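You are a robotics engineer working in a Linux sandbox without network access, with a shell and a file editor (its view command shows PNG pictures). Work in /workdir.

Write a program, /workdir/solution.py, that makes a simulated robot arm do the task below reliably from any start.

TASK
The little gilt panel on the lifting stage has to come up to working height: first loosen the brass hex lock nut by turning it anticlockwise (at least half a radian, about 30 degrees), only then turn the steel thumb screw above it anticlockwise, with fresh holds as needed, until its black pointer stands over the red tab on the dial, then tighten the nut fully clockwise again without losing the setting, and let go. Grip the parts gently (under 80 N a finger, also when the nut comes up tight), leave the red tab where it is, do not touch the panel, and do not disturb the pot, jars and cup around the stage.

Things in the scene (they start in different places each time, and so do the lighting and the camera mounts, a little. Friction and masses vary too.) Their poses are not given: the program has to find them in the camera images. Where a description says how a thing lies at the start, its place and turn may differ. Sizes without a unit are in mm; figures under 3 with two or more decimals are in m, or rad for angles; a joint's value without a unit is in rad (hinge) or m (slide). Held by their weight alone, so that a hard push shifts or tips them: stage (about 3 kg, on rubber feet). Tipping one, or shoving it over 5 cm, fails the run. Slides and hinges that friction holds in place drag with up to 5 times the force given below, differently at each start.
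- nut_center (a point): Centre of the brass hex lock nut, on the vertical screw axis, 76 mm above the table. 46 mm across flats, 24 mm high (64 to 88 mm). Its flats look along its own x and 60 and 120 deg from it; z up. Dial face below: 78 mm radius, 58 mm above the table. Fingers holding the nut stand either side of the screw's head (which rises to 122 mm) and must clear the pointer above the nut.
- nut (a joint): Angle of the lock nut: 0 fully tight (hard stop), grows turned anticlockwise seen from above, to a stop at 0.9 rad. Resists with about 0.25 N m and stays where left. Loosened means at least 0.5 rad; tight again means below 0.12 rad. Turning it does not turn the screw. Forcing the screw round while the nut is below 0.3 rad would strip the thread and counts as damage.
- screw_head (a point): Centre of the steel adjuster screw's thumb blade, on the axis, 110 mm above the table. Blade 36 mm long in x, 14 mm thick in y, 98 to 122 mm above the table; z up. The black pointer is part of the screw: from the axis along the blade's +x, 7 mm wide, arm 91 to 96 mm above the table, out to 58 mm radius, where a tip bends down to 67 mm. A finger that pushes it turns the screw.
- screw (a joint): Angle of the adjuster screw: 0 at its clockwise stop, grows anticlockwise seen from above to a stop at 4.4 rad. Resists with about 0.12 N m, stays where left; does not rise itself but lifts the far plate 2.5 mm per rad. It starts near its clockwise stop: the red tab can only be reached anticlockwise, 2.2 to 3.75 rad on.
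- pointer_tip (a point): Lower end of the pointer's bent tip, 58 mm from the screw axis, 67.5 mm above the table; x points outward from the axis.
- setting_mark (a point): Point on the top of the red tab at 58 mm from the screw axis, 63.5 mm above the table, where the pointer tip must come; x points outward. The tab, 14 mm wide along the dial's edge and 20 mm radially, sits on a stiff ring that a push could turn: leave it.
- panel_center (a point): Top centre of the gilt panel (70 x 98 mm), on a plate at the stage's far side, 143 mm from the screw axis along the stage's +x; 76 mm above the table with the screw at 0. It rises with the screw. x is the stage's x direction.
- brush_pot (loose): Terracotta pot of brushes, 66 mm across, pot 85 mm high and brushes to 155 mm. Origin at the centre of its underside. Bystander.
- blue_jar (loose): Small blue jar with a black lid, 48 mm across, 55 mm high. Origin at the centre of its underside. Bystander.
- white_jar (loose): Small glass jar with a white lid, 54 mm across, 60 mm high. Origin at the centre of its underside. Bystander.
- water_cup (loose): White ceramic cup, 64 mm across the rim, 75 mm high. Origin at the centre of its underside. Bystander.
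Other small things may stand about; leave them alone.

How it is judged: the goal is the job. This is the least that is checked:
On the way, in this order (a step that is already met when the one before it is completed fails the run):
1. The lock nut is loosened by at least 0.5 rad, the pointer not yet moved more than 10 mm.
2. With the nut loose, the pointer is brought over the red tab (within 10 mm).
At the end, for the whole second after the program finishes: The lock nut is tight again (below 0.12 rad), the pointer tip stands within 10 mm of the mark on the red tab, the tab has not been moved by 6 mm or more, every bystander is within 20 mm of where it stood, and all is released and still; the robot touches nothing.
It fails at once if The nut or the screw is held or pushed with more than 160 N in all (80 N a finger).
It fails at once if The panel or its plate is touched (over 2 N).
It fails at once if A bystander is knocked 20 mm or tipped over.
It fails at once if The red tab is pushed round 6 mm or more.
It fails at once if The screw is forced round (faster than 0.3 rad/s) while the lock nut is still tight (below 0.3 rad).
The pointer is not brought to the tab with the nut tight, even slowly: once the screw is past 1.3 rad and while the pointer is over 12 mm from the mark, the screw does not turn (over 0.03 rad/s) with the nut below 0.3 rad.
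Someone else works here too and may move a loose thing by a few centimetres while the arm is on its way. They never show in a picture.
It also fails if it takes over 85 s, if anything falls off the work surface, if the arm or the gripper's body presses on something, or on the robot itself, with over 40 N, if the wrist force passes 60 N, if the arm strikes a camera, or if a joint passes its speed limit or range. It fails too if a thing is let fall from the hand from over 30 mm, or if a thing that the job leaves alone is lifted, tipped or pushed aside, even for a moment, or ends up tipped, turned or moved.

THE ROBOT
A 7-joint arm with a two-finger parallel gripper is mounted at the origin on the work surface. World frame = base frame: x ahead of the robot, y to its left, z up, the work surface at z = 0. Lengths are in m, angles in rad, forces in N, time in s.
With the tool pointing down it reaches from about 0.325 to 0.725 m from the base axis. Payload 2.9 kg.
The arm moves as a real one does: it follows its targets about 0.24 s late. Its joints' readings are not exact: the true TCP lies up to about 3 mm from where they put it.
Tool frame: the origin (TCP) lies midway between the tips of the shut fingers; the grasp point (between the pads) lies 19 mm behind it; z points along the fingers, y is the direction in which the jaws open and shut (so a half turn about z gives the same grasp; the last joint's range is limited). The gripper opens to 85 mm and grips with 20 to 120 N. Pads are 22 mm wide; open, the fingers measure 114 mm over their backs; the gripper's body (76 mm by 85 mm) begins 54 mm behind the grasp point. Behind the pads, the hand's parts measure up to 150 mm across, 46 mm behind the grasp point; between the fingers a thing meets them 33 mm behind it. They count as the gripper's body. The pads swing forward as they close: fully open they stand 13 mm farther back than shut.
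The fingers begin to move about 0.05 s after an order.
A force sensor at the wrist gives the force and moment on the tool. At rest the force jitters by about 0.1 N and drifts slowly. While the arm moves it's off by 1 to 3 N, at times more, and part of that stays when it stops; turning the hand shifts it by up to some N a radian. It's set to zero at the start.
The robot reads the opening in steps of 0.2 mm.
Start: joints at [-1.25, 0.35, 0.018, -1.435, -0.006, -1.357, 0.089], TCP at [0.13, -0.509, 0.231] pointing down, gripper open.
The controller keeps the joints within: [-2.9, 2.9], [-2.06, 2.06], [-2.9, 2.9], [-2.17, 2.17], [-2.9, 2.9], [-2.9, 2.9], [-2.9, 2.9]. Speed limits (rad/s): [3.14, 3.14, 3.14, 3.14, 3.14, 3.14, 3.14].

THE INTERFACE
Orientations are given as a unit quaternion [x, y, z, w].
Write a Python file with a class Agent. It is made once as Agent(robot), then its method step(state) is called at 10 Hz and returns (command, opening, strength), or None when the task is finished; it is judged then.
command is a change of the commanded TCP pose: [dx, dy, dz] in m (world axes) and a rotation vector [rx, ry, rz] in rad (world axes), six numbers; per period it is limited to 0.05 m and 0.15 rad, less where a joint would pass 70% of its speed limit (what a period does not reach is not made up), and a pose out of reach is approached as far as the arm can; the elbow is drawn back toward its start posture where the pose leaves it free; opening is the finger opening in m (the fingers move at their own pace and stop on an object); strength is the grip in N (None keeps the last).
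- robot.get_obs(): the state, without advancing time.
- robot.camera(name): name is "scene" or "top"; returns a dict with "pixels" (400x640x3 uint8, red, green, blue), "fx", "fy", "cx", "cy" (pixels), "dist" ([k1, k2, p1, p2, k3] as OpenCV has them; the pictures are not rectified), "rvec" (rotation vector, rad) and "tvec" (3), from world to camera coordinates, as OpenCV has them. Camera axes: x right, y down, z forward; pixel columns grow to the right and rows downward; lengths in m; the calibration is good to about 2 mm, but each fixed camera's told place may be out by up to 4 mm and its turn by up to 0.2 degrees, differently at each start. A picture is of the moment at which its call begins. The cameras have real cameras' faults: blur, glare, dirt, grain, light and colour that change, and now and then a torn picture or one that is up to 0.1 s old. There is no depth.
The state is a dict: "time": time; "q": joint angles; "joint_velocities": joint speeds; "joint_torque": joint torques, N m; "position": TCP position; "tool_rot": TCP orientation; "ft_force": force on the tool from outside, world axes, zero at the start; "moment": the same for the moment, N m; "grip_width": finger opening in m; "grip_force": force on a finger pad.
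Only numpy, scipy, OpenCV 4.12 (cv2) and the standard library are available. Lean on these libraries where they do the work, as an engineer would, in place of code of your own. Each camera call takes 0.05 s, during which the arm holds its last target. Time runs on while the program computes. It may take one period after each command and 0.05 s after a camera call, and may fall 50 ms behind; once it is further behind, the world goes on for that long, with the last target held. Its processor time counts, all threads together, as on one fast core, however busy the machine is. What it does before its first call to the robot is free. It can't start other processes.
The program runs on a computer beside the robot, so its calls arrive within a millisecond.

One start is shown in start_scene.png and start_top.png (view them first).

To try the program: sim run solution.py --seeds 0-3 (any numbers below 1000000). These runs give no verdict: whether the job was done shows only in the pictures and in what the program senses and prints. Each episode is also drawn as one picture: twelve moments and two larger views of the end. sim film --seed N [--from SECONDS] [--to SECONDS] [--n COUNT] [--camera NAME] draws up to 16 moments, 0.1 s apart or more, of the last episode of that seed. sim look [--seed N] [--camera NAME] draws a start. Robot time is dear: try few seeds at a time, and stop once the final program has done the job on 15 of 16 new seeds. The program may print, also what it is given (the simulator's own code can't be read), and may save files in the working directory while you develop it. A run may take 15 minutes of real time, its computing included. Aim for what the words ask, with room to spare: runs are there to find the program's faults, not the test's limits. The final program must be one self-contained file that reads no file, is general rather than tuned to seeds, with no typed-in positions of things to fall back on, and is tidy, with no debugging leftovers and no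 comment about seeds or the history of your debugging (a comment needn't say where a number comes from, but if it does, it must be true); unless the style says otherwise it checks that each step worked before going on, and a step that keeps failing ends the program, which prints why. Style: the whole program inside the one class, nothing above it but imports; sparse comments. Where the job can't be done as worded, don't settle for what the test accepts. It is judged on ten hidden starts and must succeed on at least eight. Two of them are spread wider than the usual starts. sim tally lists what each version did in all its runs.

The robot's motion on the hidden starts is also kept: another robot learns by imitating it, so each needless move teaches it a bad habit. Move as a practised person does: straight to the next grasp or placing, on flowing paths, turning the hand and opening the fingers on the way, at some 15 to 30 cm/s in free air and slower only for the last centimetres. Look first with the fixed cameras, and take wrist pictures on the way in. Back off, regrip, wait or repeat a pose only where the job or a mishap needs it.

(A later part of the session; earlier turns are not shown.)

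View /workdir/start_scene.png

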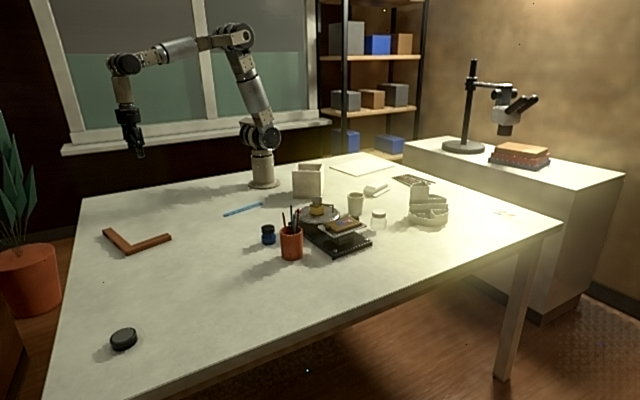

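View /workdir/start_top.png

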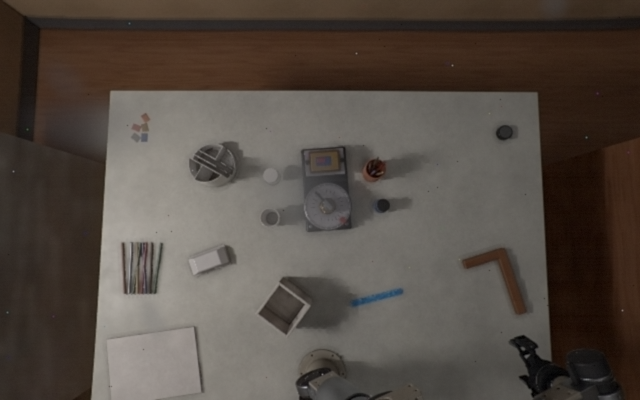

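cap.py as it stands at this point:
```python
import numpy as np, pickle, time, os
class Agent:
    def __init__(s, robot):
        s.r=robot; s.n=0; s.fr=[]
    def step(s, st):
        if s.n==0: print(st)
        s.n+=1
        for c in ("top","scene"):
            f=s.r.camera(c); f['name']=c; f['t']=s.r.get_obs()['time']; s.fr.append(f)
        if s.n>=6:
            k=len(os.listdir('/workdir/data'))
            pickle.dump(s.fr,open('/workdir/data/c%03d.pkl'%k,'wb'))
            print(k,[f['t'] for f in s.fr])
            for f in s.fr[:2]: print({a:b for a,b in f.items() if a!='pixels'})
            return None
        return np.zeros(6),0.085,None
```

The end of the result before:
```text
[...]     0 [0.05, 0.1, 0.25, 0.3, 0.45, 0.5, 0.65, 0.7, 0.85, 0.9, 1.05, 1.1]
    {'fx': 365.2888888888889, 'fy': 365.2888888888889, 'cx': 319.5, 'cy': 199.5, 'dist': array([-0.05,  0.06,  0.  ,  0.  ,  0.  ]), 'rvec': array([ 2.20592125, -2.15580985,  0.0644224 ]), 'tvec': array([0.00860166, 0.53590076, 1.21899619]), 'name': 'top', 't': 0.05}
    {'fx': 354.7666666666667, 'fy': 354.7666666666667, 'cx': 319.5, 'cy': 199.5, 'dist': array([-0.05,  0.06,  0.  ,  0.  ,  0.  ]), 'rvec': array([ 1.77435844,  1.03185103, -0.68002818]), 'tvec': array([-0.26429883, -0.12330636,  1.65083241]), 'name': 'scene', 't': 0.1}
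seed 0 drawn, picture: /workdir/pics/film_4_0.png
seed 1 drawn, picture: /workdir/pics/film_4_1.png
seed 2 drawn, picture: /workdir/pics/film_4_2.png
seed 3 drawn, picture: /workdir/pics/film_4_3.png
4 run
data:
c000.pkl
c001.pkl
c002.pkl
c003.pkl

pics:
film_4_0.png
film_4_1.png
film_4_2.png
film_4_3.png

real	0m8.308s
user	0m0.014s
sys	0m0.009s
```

```bash
cd /workdir; cat > cap.py <<'E'
import numpy as np, pickle, uuid
class Agent:
    def __init__(s, robot):
        s.r=robot; s.n=0; s.fr=[]
    def step(s, st):
        s.n+=1
        for c in ("top","scene"):
            f=s.r.camera(c); f['name']=c; s.fr.append(f)
        if s.n>=4:
            k=uuid.uuid4().hex[:6]
            pickle.dump(s.fr,open('/workdir/data/u%s.pkl'%k,'wb')); print('FILE',k)
            return None
        return np.zeros(6),0.085,None
E
cd data; mv c002.pkl s0.pkl; mv c003.pkl s1.pkl; mv c001.pkl s2.pkl; mv c000.pkl s3.pkl; cd ..
sim run cap.py --seeds 4-15 | awk '/^seed .*ran/{s=$2; sub(":","",s)} /FILE/{print "mv data/u"$2".pkl data/s"s".pkl"}' | sh; ls data
cat > util.py <<'E'
import numpy as np, cv2, pickle
def load(s): return pickle.load(open(f'/workdir/data/s{s}.pkl','rb'))
def proj(f,P):
    K=np.array([[f['fx'],0,f['cx']],[0,f['fy'],f['cy']],[0,0,1]])
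    return cv2.projectPoints(np.asarray(P,float).reshape(-1,3),f['rvec'],f['tvec'],K,f['dist'])[0].reshape(-1,2)
def ortho(f,img,c,z,half,res):
    g=np.arange(-half,half,res)+res/2
    X,Y=np.meshgrid(c[0]-g,c[1]-g,indexing='ij')
    uv=proj(f,np.stack([X,Y,0*X+z],-1)).reshape(*X.shape,2).astype(np.float32)
    return cv2.remap(img,uv[...,0],uv[...,1],cv2.INTER_CUBIC)
def campos(f):
    return -cv2.Rodrigues(f['rvec'])[0].T@f['tvec']
E
cat > v.py <<'E'
from util import *
T=[]
for s in range(16):
    fr=load(s); print(s,campos(fr[0]).round(3),campos(fr[1]).round(3))
    im=np.median([f['pixels'] for f in fr[0::2]],0).astype(np.uint8)
    T.append(ortho(fr[0],im,(.53,0),.058,.3,.0015))
cv2.imwrite('o.png',np.vstack([np.hstack(T[i:i+4]) for i in range(0,16,4)])[...,::-1])
E
python3 v.py
```

View /workdir/o.png

View /workdir/pics/film_4_0.png

```text
s0.pkl
s1.pkl
s10.pkl
s11.pkl
s12.pkl
s13.pkl
s14.pkl
s15.pkl
s2.pkl
s3.pkl
s4.pkl
s5.pkl
s6.pkl
s7.pkl
s8.pkl
s9.pkl
0 [ 0.442 -0.004  1.226] [ 1.472 -0.522  0.563]
1 [0.427 0.006 1.249] [ 1.474 -0.544  0.526]
2 [0.437 0.024 1.252] [ 1.492 -0.518  0.551]
3 [0.45  0.007 1.253] [ 1.49  -0.533  0.552]
4 [ 0.427 -0.007  1.253] [ 1.488 -0.508  0.55 ]
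5 [0.436 0.019 1.24 ] [ 1.477 -0.536  0.55 ]
6 [ 0.464 -0.008  1.241] [ 1.473 -0.53   0.556]
7 [ 0.424 -0.002  1.232] [ 1.467 -0.541  0.525]
8 [0.458 0.016 1.243] [ 1.504 -0.524  0.525]
9 [0.435 0.005 1.253] [ 1.481 -0.516  0.537]
10 [ 0.462 -0.002  1.259] [ 1.475 -0.519  0.548]
11 [ 4.340e-01 -1.000e-03  1.259e+00] [ 1.467 -0.506  0.549]
12 [0.446 0.013 1.242] [ 1.479 -0.518  0.561]
13 [0.46  0.003 1.254] [ 1.497 -0.522  0.553]
14 [0.457 0.004 1.245] [ 1.491 -0.534  0.543]
15 [0.432 0.011 1.253] [ 1.474 -0.547  0.537]
```

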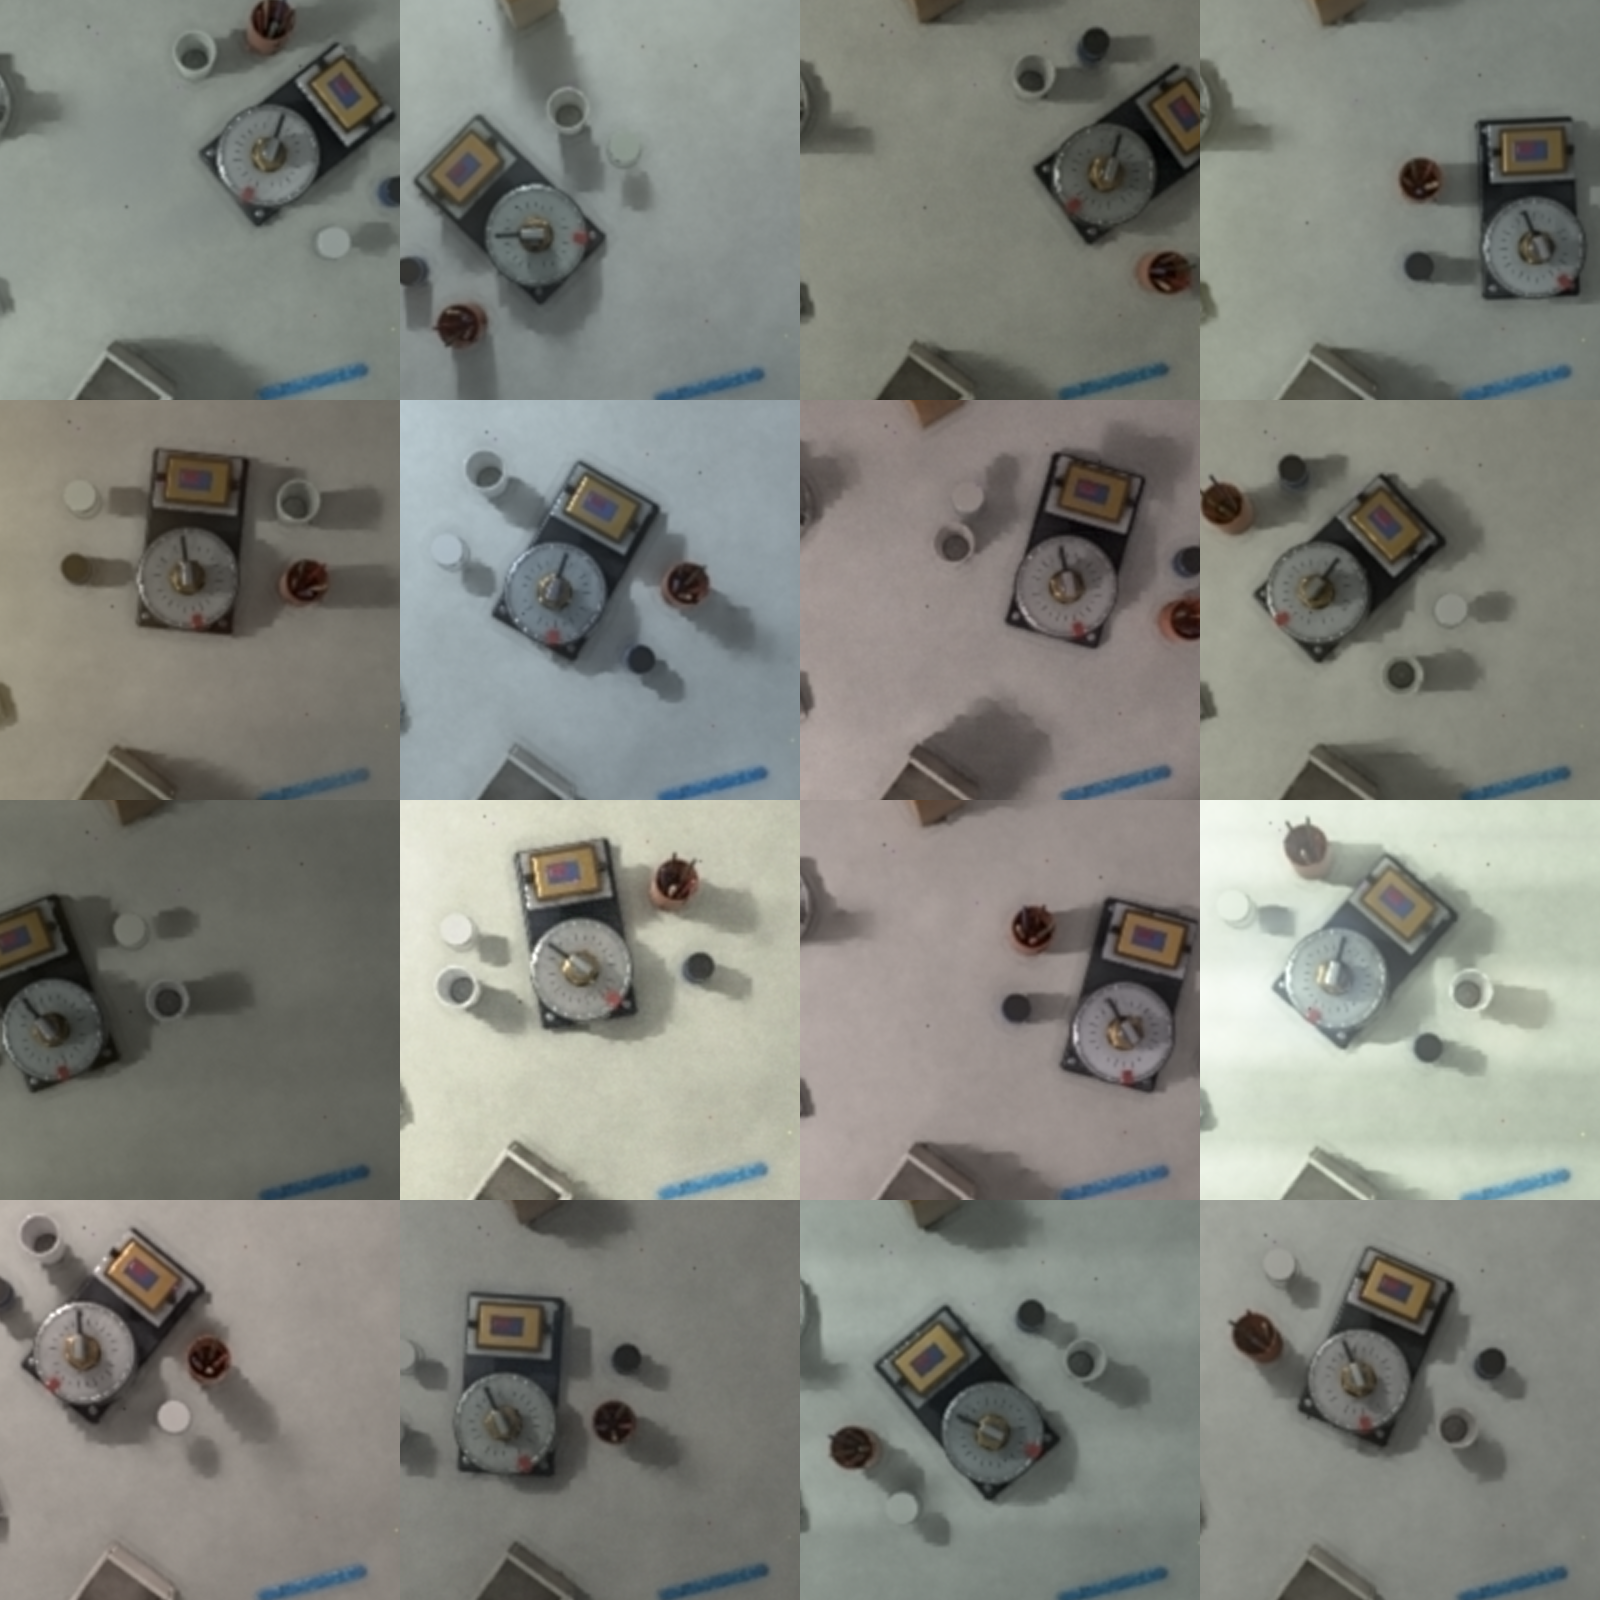

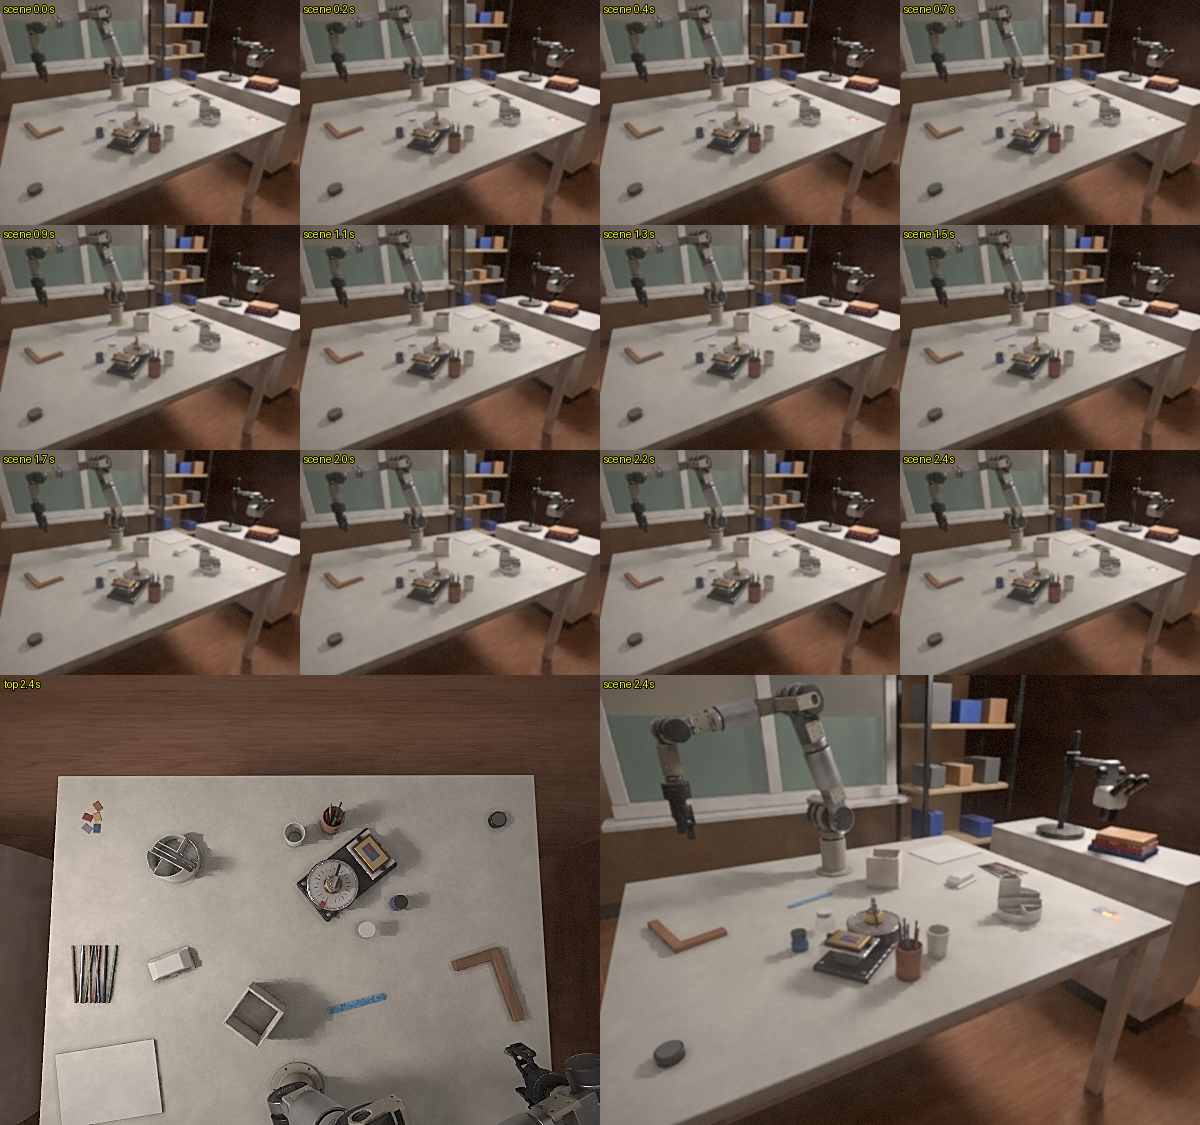

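```bash
cd /workdir; cat > v.py <<'E'
from util import *
px=[(268,155),(535,235),(1104,175),(1533,247),(187,578),(555,591),(1066,585),(1318,595),(53,1030),(582,970),(1123,1033),(1336,976),(84,1351),(504,1424),(992,1432),(1359,1378)]
C=[(.53+.3-(y%400)*.0015,.3-(x%400)*.0015) for x,y in px]
np.save('C.npy',C); print(np.round(C,3))
T=[];S=[]
for s in range(16):
    fr=load(s)
    im=np.mean([f['pixels'] for f in fr[0::2]],0).astype(np.float32)
    o=ortho(fr[0],im,C[s],.058,.09,.00045); T.append(np.clip(o/np.percentile(o,99)*255,0,255))
    im=np.mean([f['pixels'] for f in fr[1::2]],0).astype(np.float32)
    u,v=proj(fr[1],[*C[s],.07])[0].astype(int)
    o=cv2.resize(im[v-25:v+25,u-25:u+25],(400,400),interpolation=cv2.INTER_CUBIC); S.append(np.clip(o/np.percentile(o,99)*255,0,255))
for n,T in (('o',T),('o2',S)):
  cv2.imwrite(n+'.png',np.vstack([np.hstack(T[i:i+4]) for i in range(0,16,4)])[...,::-1].astype(np.uint8))
E
python3 v.py
```

View /workdir/o.png

View /workdir/o2.png

```text
[[ 0.598 -0.102]
 [ 0.478  0.097]
 [ 0.568 -0.156]
 [ 0.46  -0.2  ]
 [ 0.563  0.019]
 [ 0.544  0.067]
 [ 0.552 -0.099]
 [ 0.538  0.123]
 [ 0.485  0.22 ]
 [ 0.575  0.027]
 [ 0.481 -0.184]
 [ 0.566  0.096]
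 [ 0.604  0.174]
 [ 0.494  0.144]
 [ 0.482  0.012]
 [ 0.563  0.061]]
```

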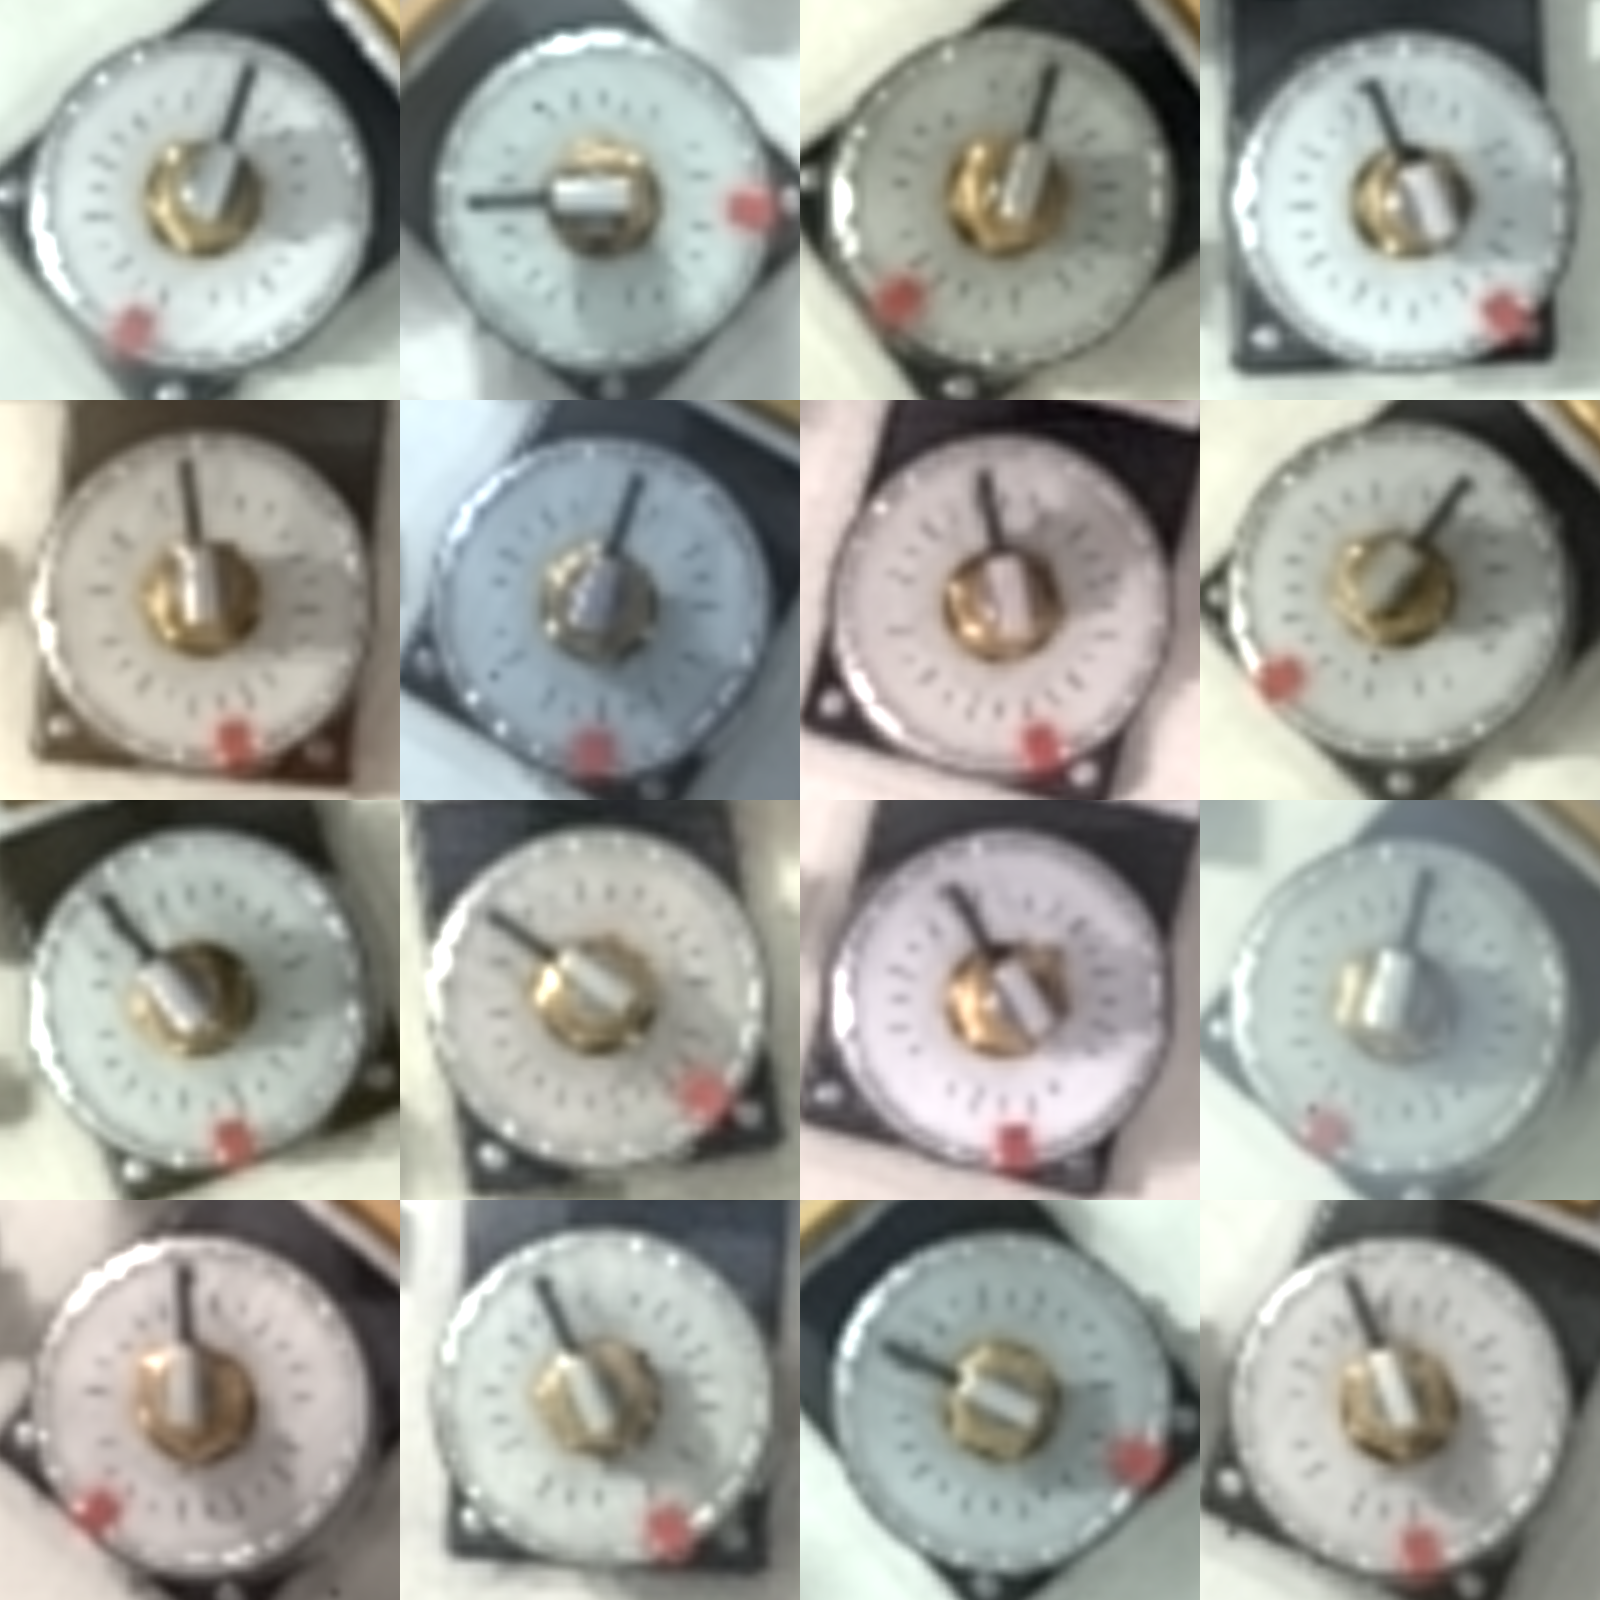

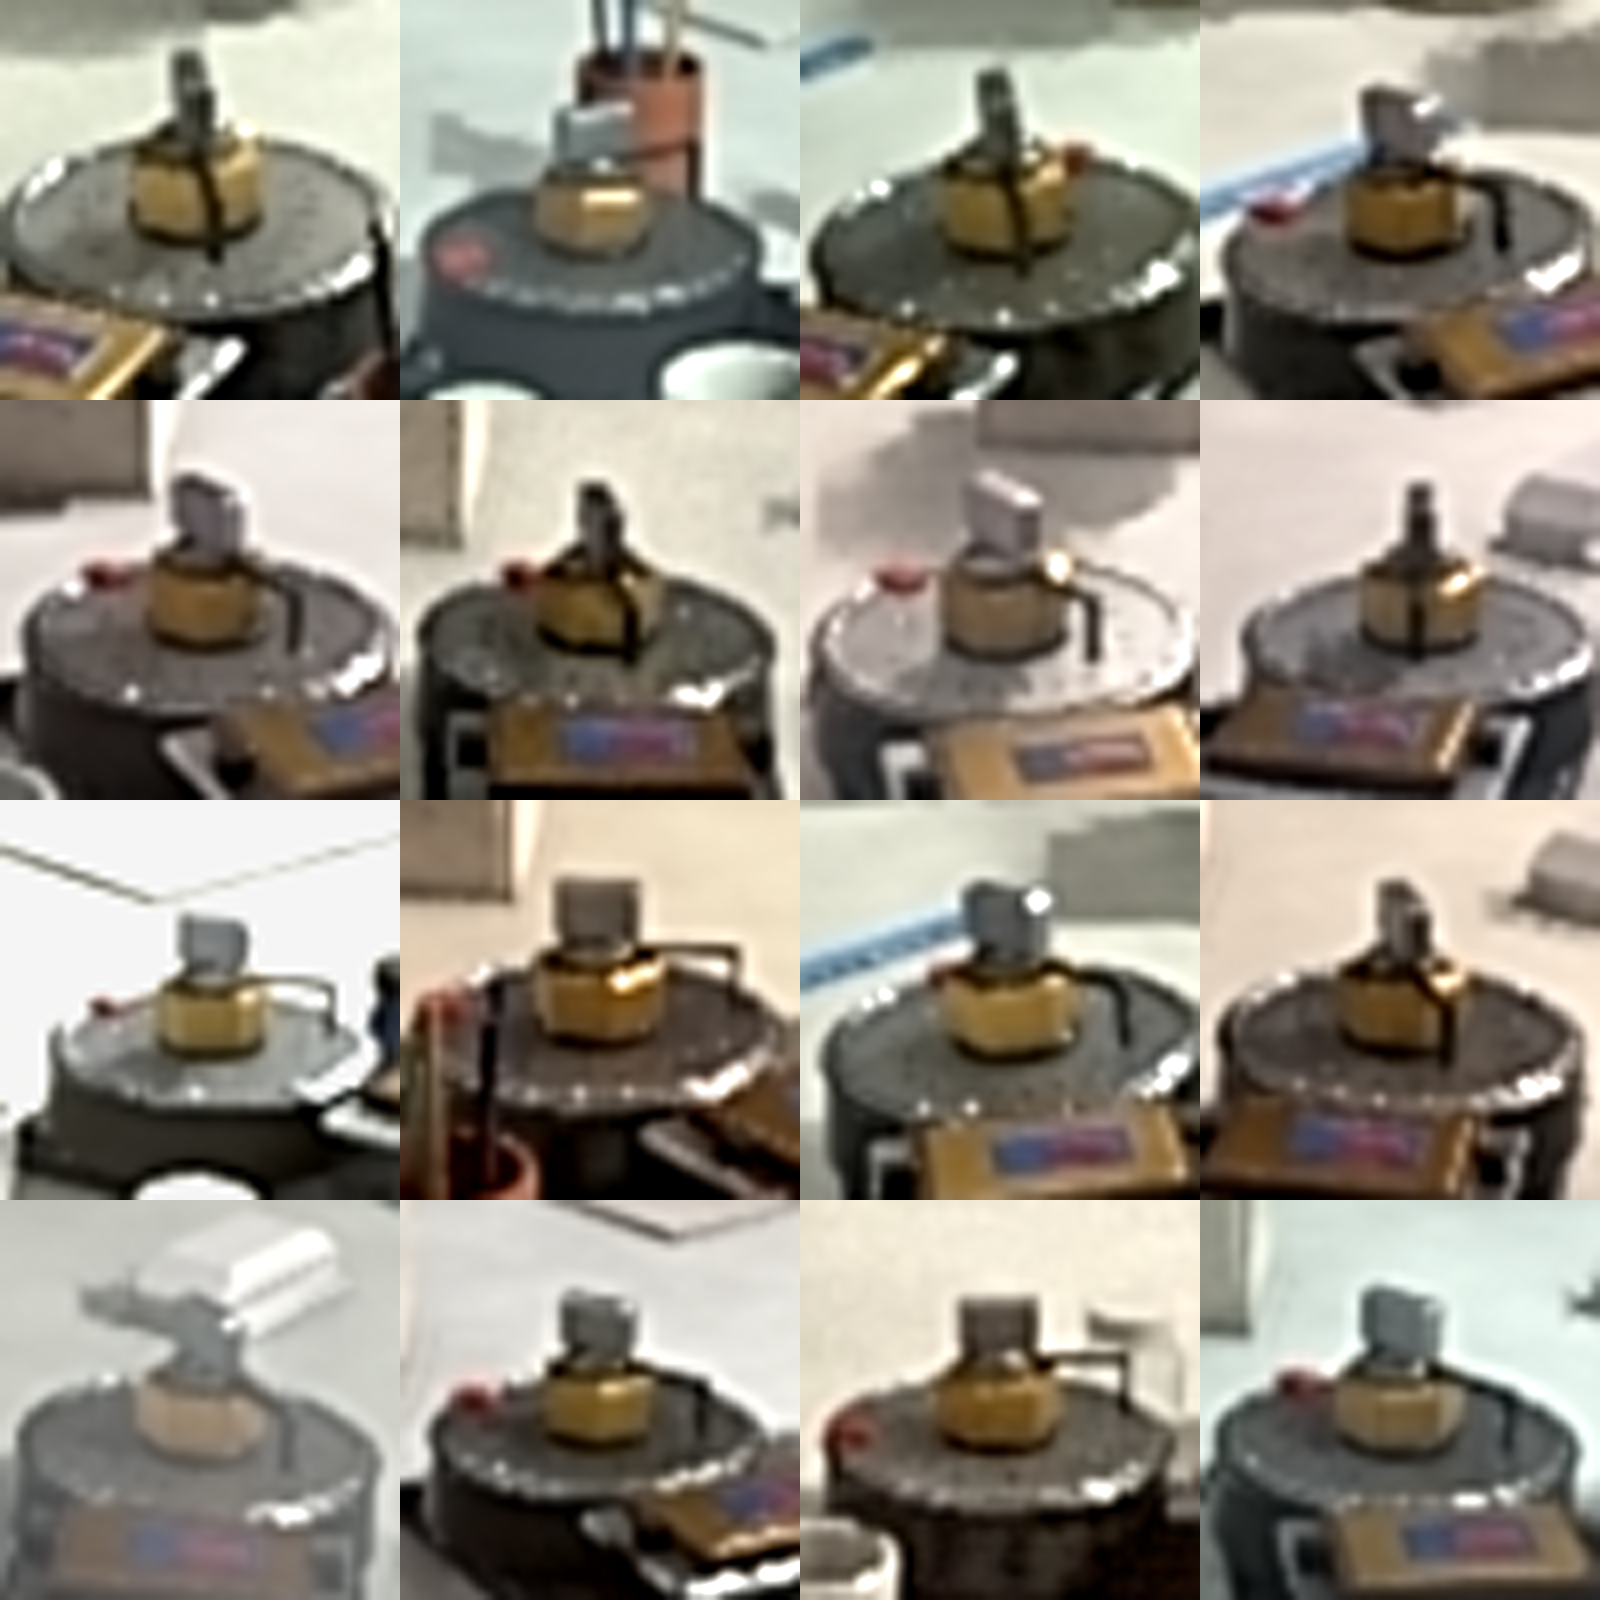

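```bash
cd /workdir; cat > v2.py <<'E'
from util import *
from scipy import optimize, ndimage
C=np.load('C.npy')
def samp(f,im,P):
    uv=proj(f,P).reshape(*P.shape[:-1],2)
    return np.stack([ndimage.map_coordinates(im[...,k],[uv[...,1],uv[...,0]],order=3,prefilter=True) for k in range(3)],-1)
def view(f,im,c,yaw,z,xs,ys):
    X,Y=np.meshgrid(xs,ys,indexing='ij')
    P=np.stack([c[0]+X*np.cos(yaw)-Y*np.sin(yaw),c[1]+X*np.sin(yaw)+Y*np.cos(yaw),0*X+z],-1)
    uv=proj(f,P).reshape(*X.shape,2).astype(np.float32)
    return cv2.remap(im,uv[...,0],uv[...,1],cv2.INTER_CUBIC)
pan=[(345,90),(465,165),(1190,115),(1532,150),(200,481),(603,506),(1091,492),(1383,522),(15,940),(565,872),(1147,938),(1397,902),(141,1277),(508,1326),(932,1362),(1393,1292)]
A=[];B=[];poses=[]
for s in range(16):
    fr=load(s);f=fr[0]
    im=np.mean([f['pixels'] for f in fr[0::2]],0).astype(np.float32)
    x,y=pan[s]; p=np.array((.53+.3-(y%400)*.0015,.3-(x%400)*.0015))
    poses.append([*C[s],np.arctan2(*(p-C[s])[::-1])])
xs=np.arange(.22,-.11,-.001);ys=np.arange(.11,-.11,-.001)
D=[(load(s)[0],np.mean([f['pixels'] for f in load(s)[0::2]],0).astype(np.float32)) for s in range(16)]
def nv(s,p,z=.058,xs=xs,ys=ys):
    o=view(*D[s],p[:2],p[2],z,xs,ys); return o
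def n(o): 
    o=o-o.mean((0,1)); return o/o.std()
for it in range(3):
    M=np.mean([n(nv(s,poses[s])) for s in range(16)],0)
    M=(M+M[:,::-1])/2 if 0 else M
    for s in range(16):
        poses[s]=optimize.least_squares(lambda p:(n(nv(s,p))-M)[10:-15:3,25:-25:3].ravel(),poses[s],diff_step=None,x_scale=[1,1,10],jac=lambda p:np.stack([((n(nv(s,p+d))-n(nv(s,p-d)))[10:-15:3,25:-25:3].ravel())/2/d.sum() for d in np.diag([.001,.001,.01])],1),loss='soft_l1',f_scale=.3,max_nfev=8).x
np.save('poses.npy',poses); print(np.round(poses,3))
out=[]
for z in (.02,.058,.076):
  M=np.mean([(lambda o:o/np.median(o,(0,1)))(nv(s,poses[s],z,np.arange(.22,-.11,-.0004),np.arange(.11,-.11,-.0004))) for s in range(16)],0)
  out.append(np.clip(M*150,0,255))
g=np.arange(.04,-.04,-.0002)
N=[np.clip(np.mean([(lambda o:o/np.median(o,(0,1)))(nv(s,poses[s],z,g,g)) for s in range(16)],0)*170,0,255) for z in (.058,.07,.08,.088)]
top=np.hstack(out); bot=np.hstack(N); w=top.shape[1]
cv2.imwrite('o.png',np.vstack([top,np.pad(bot,((0,0),(0,w-bot.shape[1]),(0,0)))])[...,::-1].astype(np.uint8))
E
python3 v2.py
```

View /workdir/o.png

```text
[[ 0.597 -0.103 -0.888]
 [ 0.471  0.1    0.796]
 [ 0.57  -0.157 -0.935]
 [ 0.459 -0.198  0.045]
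 [ 0.563  0.018 -0.088]
 [ 0.541  0.067 -0.499]
 [ 0.552 -0.097 -0.271]
 [ 0.541  0.122 -0.79 ]
 [ 0.486  0.22   0.383]
 [ 0.576  0.029  0.169]
 [ 0.482 -0.183 -0.267]
 [ 0.562  0.091 -0.675]
 [ 0.601  0.173 -0.66 ]
 [ 0.495  0.142 -0.055]
 [ 0.48   0.013  0.706]
 [ 0.56   0.061 -0.401]]
```

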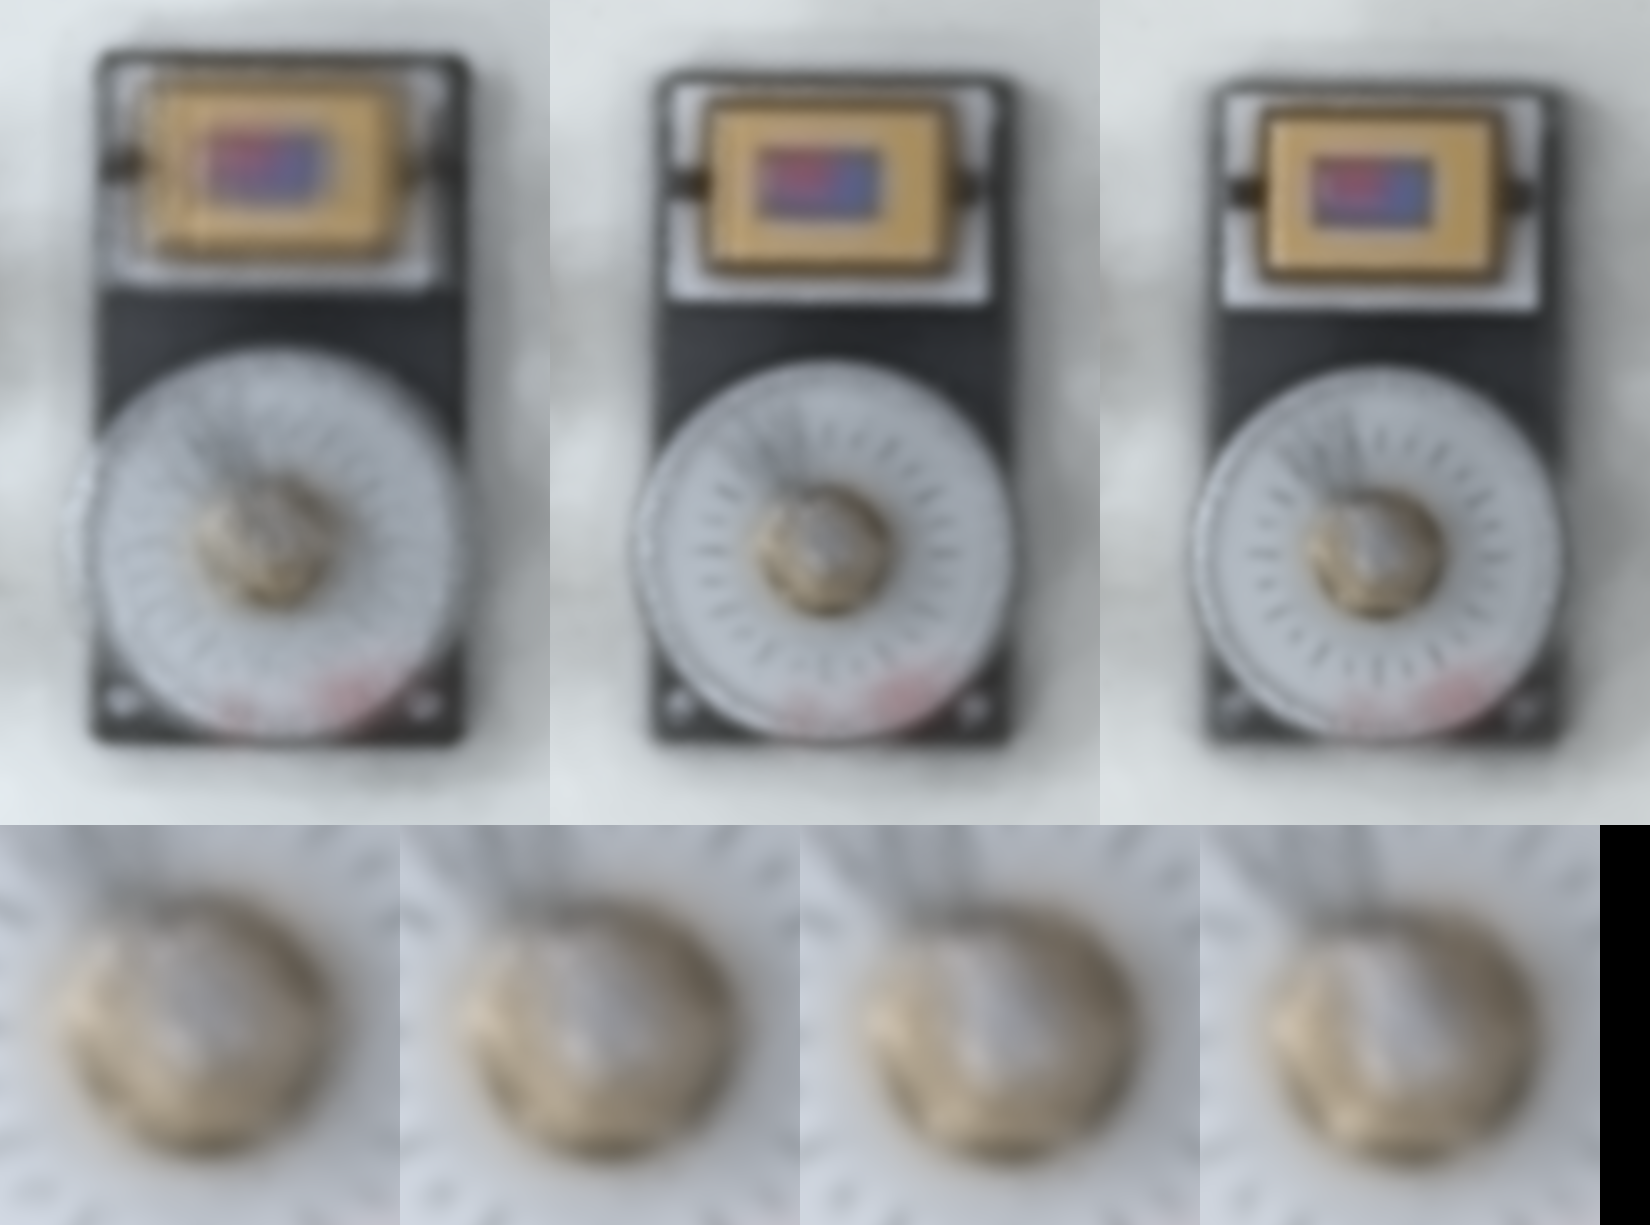

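```bash
cd /workdir; cat > vis.py <<'E'
import cv2
import numpy as np
from scipy import ndimage, optimize
class V:
    DIAL_Z, DIAL_R = 0.058, 0.078

    @staticmethod
    def unit(angle):
        return np.stack([np.cos(angle), np.sin(angle)], -1)

    @staticmethod
    def wrap(angle, period=2 * np.pi):
        return (angle + period / 2) % period - period / 2

    @classmethod
    def place(cls, pose, points):
        """Stage coordinates to world coordinates."""
        out = np.array(points, float)
        out[..., :2] = (pose[:2] + out[..., :1] * cls.unit(pose[2])
                        + out[..., 1:2] * cls.unit(pose[2] + np.pi / 2))
        return out

    @staticmethod
    def project(shot, points):
        camera = np.array([[shot["fx"], 0, shot["cx"]], [0, shot["fy"], shot["cy"]], [0, 0, 1]])
        uv = cv2.projectPoints(points.reshape(-1, 3), shot["rvec"], shot["tvec"], camera, shot["dist"])[0]
        return uv.reshape(*points.shape[:-1], 2)

    @classmethod
    def sample(cls, shot, image, points):
        uv = cls.project(shot, points)
        return ndimage.map_coordinates(image, [uv[..., 1], uv[..., 0]], order=1, mode="nearest")

    @staticmethod
    def develop(shots):
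        shot = dict(shots[0])
        rgb = np.median([s["pixels"] for s in shots], 0).astype(np.float32)
        r, g, b = np.moveaxis(np.log(rgb + 12), -1, 0)
        shot.update(light=(r + g + b) / 3, gold=(r + g) / 2 - b, red=r - g)
        return shot

    @classmethod
    def search_stage(cls, shot):
        cell, n = 0.006, 35
        x, y = np.meshgrid(np.arange(0.0, 1.0, cell), np.arange(-0.7, 0.7, cell), indexing="ij")
        grid = np.stack([x, y, np.full_like(x, cls.DIAL_Z)], -1)
        uv = cls.project(shot, grid).astype(np.float32)
        plan = cv2.remap(np.dstack([shot["light"], shot["gold"]]), uv, None, cv2.INTER_LINEAR)
        u, v = np.mgrid[-n:n + 1, -n:n + 1] * cell
        best = (-np.inf, None)
        for yaw in np.arange(-np.pi, np.pi, np.pi / 20):
            a, b = u * np.cos(yaw) + v * np.sin(yaw), np.abs(v * np.cos(yaw) - u * np.sin(yaw))
            r, far = np.hypot(a, b), np.abs(a - 0.143)
            inside = (np.abs(a - 0.06) < 0.14) & (b < 0.075)
            light = (r < cls.DIAL_R) | (far < 0.044) & (b < 0.064)
            gold = (r < 0.026) | (far < 0.032) & (b < 0.045) & ~((far < 0.015) & (b < 0.025))
            parts = [inside * (m - m[inside].mean()) * w for m, w in ((light, 1), (gold, 3))]
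            score = cv2.matchTemplate(plan, np.dstack(parts).astype(np.float32), cv2.TM_CCORR)
            i, j = np.unravel_index(score.argmax(), score.shape)
            if score[i, j] > best[0]:
                best = (score[i, j], np.array([x[i + n, 0], y[0, j + n], yaw]))
        return best[1]

    @classmethod
    def outline(cls):
        """Points on the stage's edges and the direction in which each edge gets brighter."""
        angles = np.r_[np.linspace(-1.05, 1.05, 24), np.linspace(2.1, 2.6, 6), np.linspace(-2.6, -2.1, 6)]
        edges = [(*(cls.DIAL_R * d), cls.DIAL_Z, *-d, 0) for d in cls.unit(angles)]
        for s in np.linspace(-1, 1, 12):
            edges.append((0.099, 0.055 * s, 0.064, 1, 0, 0))
            for side in (-1, 1):
                edges.append((0.143 + 0.031 * side, 0.038 * s, 0.077, -side, 0, 0))
                edges.append((0.143 + 0.026 * s, 0.045 * side, 0.077, 0, -side, 0))
        edges = np.array(edges)
        return edges[:, :3], edges[:, 3:]

    @classmethod
    def fit_stage(cls, shot, guess):
        points, normals = cls.outline()
        pose = guess
        for reach in (0.006, 0.0025):
            pairs = np.stack([points + reach * normals, points - reach * normals])

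            def steps(p):
                return np.subtract(*cls.sample(shot, shot["light"], cls.place(p, pairs)))

            simplex = pose + reach * np.array([[0, 0, 0], [1, 0, 0], [0, 1, 0], [0, 0, 8]])
            pose = optimize.minimize(lambda p: -np.tanh(steps(p)).mean(), pose, method="Nelder-Mead",
                                     options=dict(initial_simplex=simplex, xatol=3e-4, fatol=1e-3)).x
        return pose, np.mean(steps(pose) > 0.05)

    @classmethod
    def around(cls, shot, channel, centre, radii, z):
        """A channel's mean over the radii, for each whole degree about the screw axis."""
        xy = centre + radii[:, None, None] * cls.unit(np.radians(np.arange(360)))
        return cls.sample(shot, shot[channel], np.dstack([xy, np.full(xy.shape[:2], z)])).mean(0)

    @staticmethod
    def peak(profile, width):
        ridge = (ndimage.gaussian_filter1d(profile, width, mode="wrap")
                 - ndimage.median_filter(profile, 12 * width, mode="wrap"))
        top = ridge.argmax()
        near = top + np.arange(-4 * width, 4 * width + 1)
        weight = np.clip(ridge[near % 360] - ridge[top] / 2, 0, None)
        rival = np.roll(ridge, -top)[25:-25].max()
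        return np.radians(np.average(near, weights=weight + 1e-9)), ridge[top], rival
E
cat > t.py <<'E'
from util import *; from vis import V; import time
P=np.load('poses.npy')
for s in range(16):
    fr=load(s); t=time.process_time()
    sh=V.develop(fr[0:6:2]); t1=time.process_time(); g=V.search_stage(sh); t2=time.process_time(); p,q=V.fit_stage(sh,g); t3=time.process_time()
    a=V.peak(-V.around(sh,'light',p[:2],np.linspace(.032,.054,8),.0935),2)
    b=V.peak(V.around(sh,'red',p[:2],np.linspace(.056,.072,6),.0635),4)
    h=[]
    for ch,z,r in (('light',.07,(.024,.027)),('gold',.076,(.024,.028))):
        pr=V.around(sh,ch,p[:2],np.linspace(*r,3),z); an=np.radians(np.arange(360)); w=np.abs(V.wrap(an-a[0]))>.5
        pr=pr-V.peak.__globals__['ndimage'].gaussian_filter1d(pr,25,mode='wrap')
        c=-(pr*w*np.exp(6j*(an-p[2]))).mean(); h+=[np.angle(c)/6,abs(c)]
    ps,qs=V.fit_stage(V.develop(fr[1:6:2]),p)
    print(s,((p-P[s])*1000).round(1),round(q,2),'ptr',np.round([V.wrap(a[0]-p[2]),*a[1:]],2),'tab',np.round([(b[0]-a[0])%6.283,*b[1:]],2),np.round(h,3),'scene',((ps-p)*1000).round(0),round(qs,2),np.round([t1-t,t2-t1,t3-t2],3))
E
python3 t.py
```

```text
0 [-1.2  0.6 -9.8] 0.99 ptr [0.57 0.37 0.05] tab [2.98 0.17 0.  ] [-0.035  0.039  0.444  0.002] scene [-10.   8. -48.] 0.73 [0.019 0.096 0.011]
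1 [ 5.3 -4.6 10.3] 0.97 ptr [0.79 0.26 0.04] tab [3.06 0.22 0.  ] [ 0.047  0.024 -0.052  0.001] scene [ 15.  16. 203.] 0.27 [0.014 0.099 0.01 ]
2 [ -1.7   0.  -10.9] 1.0 ptr [0.65 0.33 0.04] tab [2.65 0.24 0.01] [ 0.015  0.037 -0.482  0.006] scene [  1.   6. -36.] 0.8 [0.015 0.096 0.01 ]
3 [-1.5 -3.9 -2.3] 0.96 ptr [0.34 0.31 0.03] tab [3.47 0.23 0.  ] [ 0.029  0.014 -0.445  0.002] scene [  8.   8. -39.] 0.59 [0.018 0.096 0.012]
4 [-1.  -0.7 -7.7] 0.97 ptr [0.24 0.32 0.05] tab [3.2  0.21 0.  ] [-0.024  0.023  0.497  0.003] scene [  7.  17. -97.] 0.57 [0.013 0.091 0.012]
5 [-1.1  0.2 -4.8] 0.97 ptr [0.19 0.27 0.04] tab [3.4  0.23 0.  ] [-0.065  0.034 -0.022  0.002] scene [ 1. -8. 49.] 0.57 [0.017 0.095 0.011]
6 [ -2.1  -1.7 -17. ] 0.93 ptr [0.47 0.32 0.04] tab [3.23 0.24 0.01] [-0.019  0.023  0.491  0.002] scene [0. 2. 9.] 0.67 [0.016 0.1   0.011]
7 [ -0.7   1.5 -23.6] 0.96 ptr [0.19 0.3  0.05] tab [2.83 0.23 0.  ] [ 0.074  0.02  -0.303  0.003] scene [ 2. -6. 40.] 0.52 [0.015 0.097 0.012]
8 [ -0.7  -0.5 -10.1] 0.96 ptr [0.33 0.3  0.06] tab [2.68 0.22 0.  ] [-0.069  0.013  0.224  0.001] scene [ 17. -10. -21.] 0.78 [0.013 0.093 0.012]
9 [-0.3 -1.5 -0.2] 0.99 ptr [0.78 0.25 0.03] tab [3.01 0.22 0.01] [-0.099  0.039  0.307  0.004] scene [ -4.   7. -63.] 0.65 [0.018 0.096 0.01 ]
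10 [-2.1 -2.4 -0.6] 0.98 ptr [0.76 0.28 0.03] tab [2.73 0.24 0.01] [ 0.124  0.013 -0.093  0.003] scene [4. 4. 1.] 0.61 [0.015 0.093 0.009]
11 [ -1.1   3.1 -33.1] 0.94 ptr [0.48 0.14 0.02] tab [2.81 0.11 0.  ] [0.243 0.005 0.012 0.001] scene [  6.   2. -47.] 0.64 [0.012 0.099 0.013]
12 [ -1.1   0.9 -14.8] 0.96 ptr [0.71 0.36 0.04] tab [2.35 0.23 0.01] [-0.075  0.029  0.255  0.002] scene [  9.  -5. -34.] 0.44 [0.017 0.098 0.011]
13 [-1.2  0.3 -7.7] 0.98 ptr [0.5  0.28 0.04] tab [3.17 0.23 0.  ] [0.114 0.01  0.048 0.001] scene [  2. -12.  51.] 0.61 [0.018 0.097 0.013]
14 [  0.6  -1.5 101.9] 0.74 ptr [0.31 0.21 0.04] tab [3.19 0.26 0.01] [-0.05   0.033  0.494  0.001] scene [   4.    3. -125.] 0.74 [0.013 0.094 0.011]
15 [-1.  -0.4 -1. ] 0.98 ptr [0.76 0.26 0.04] tab [2.91 0.22 0.  ] [-0.071  0.027  0.343  0.002] scene [  14.   11. -125.] 0.45 [0.016 0.093 0.013]
```

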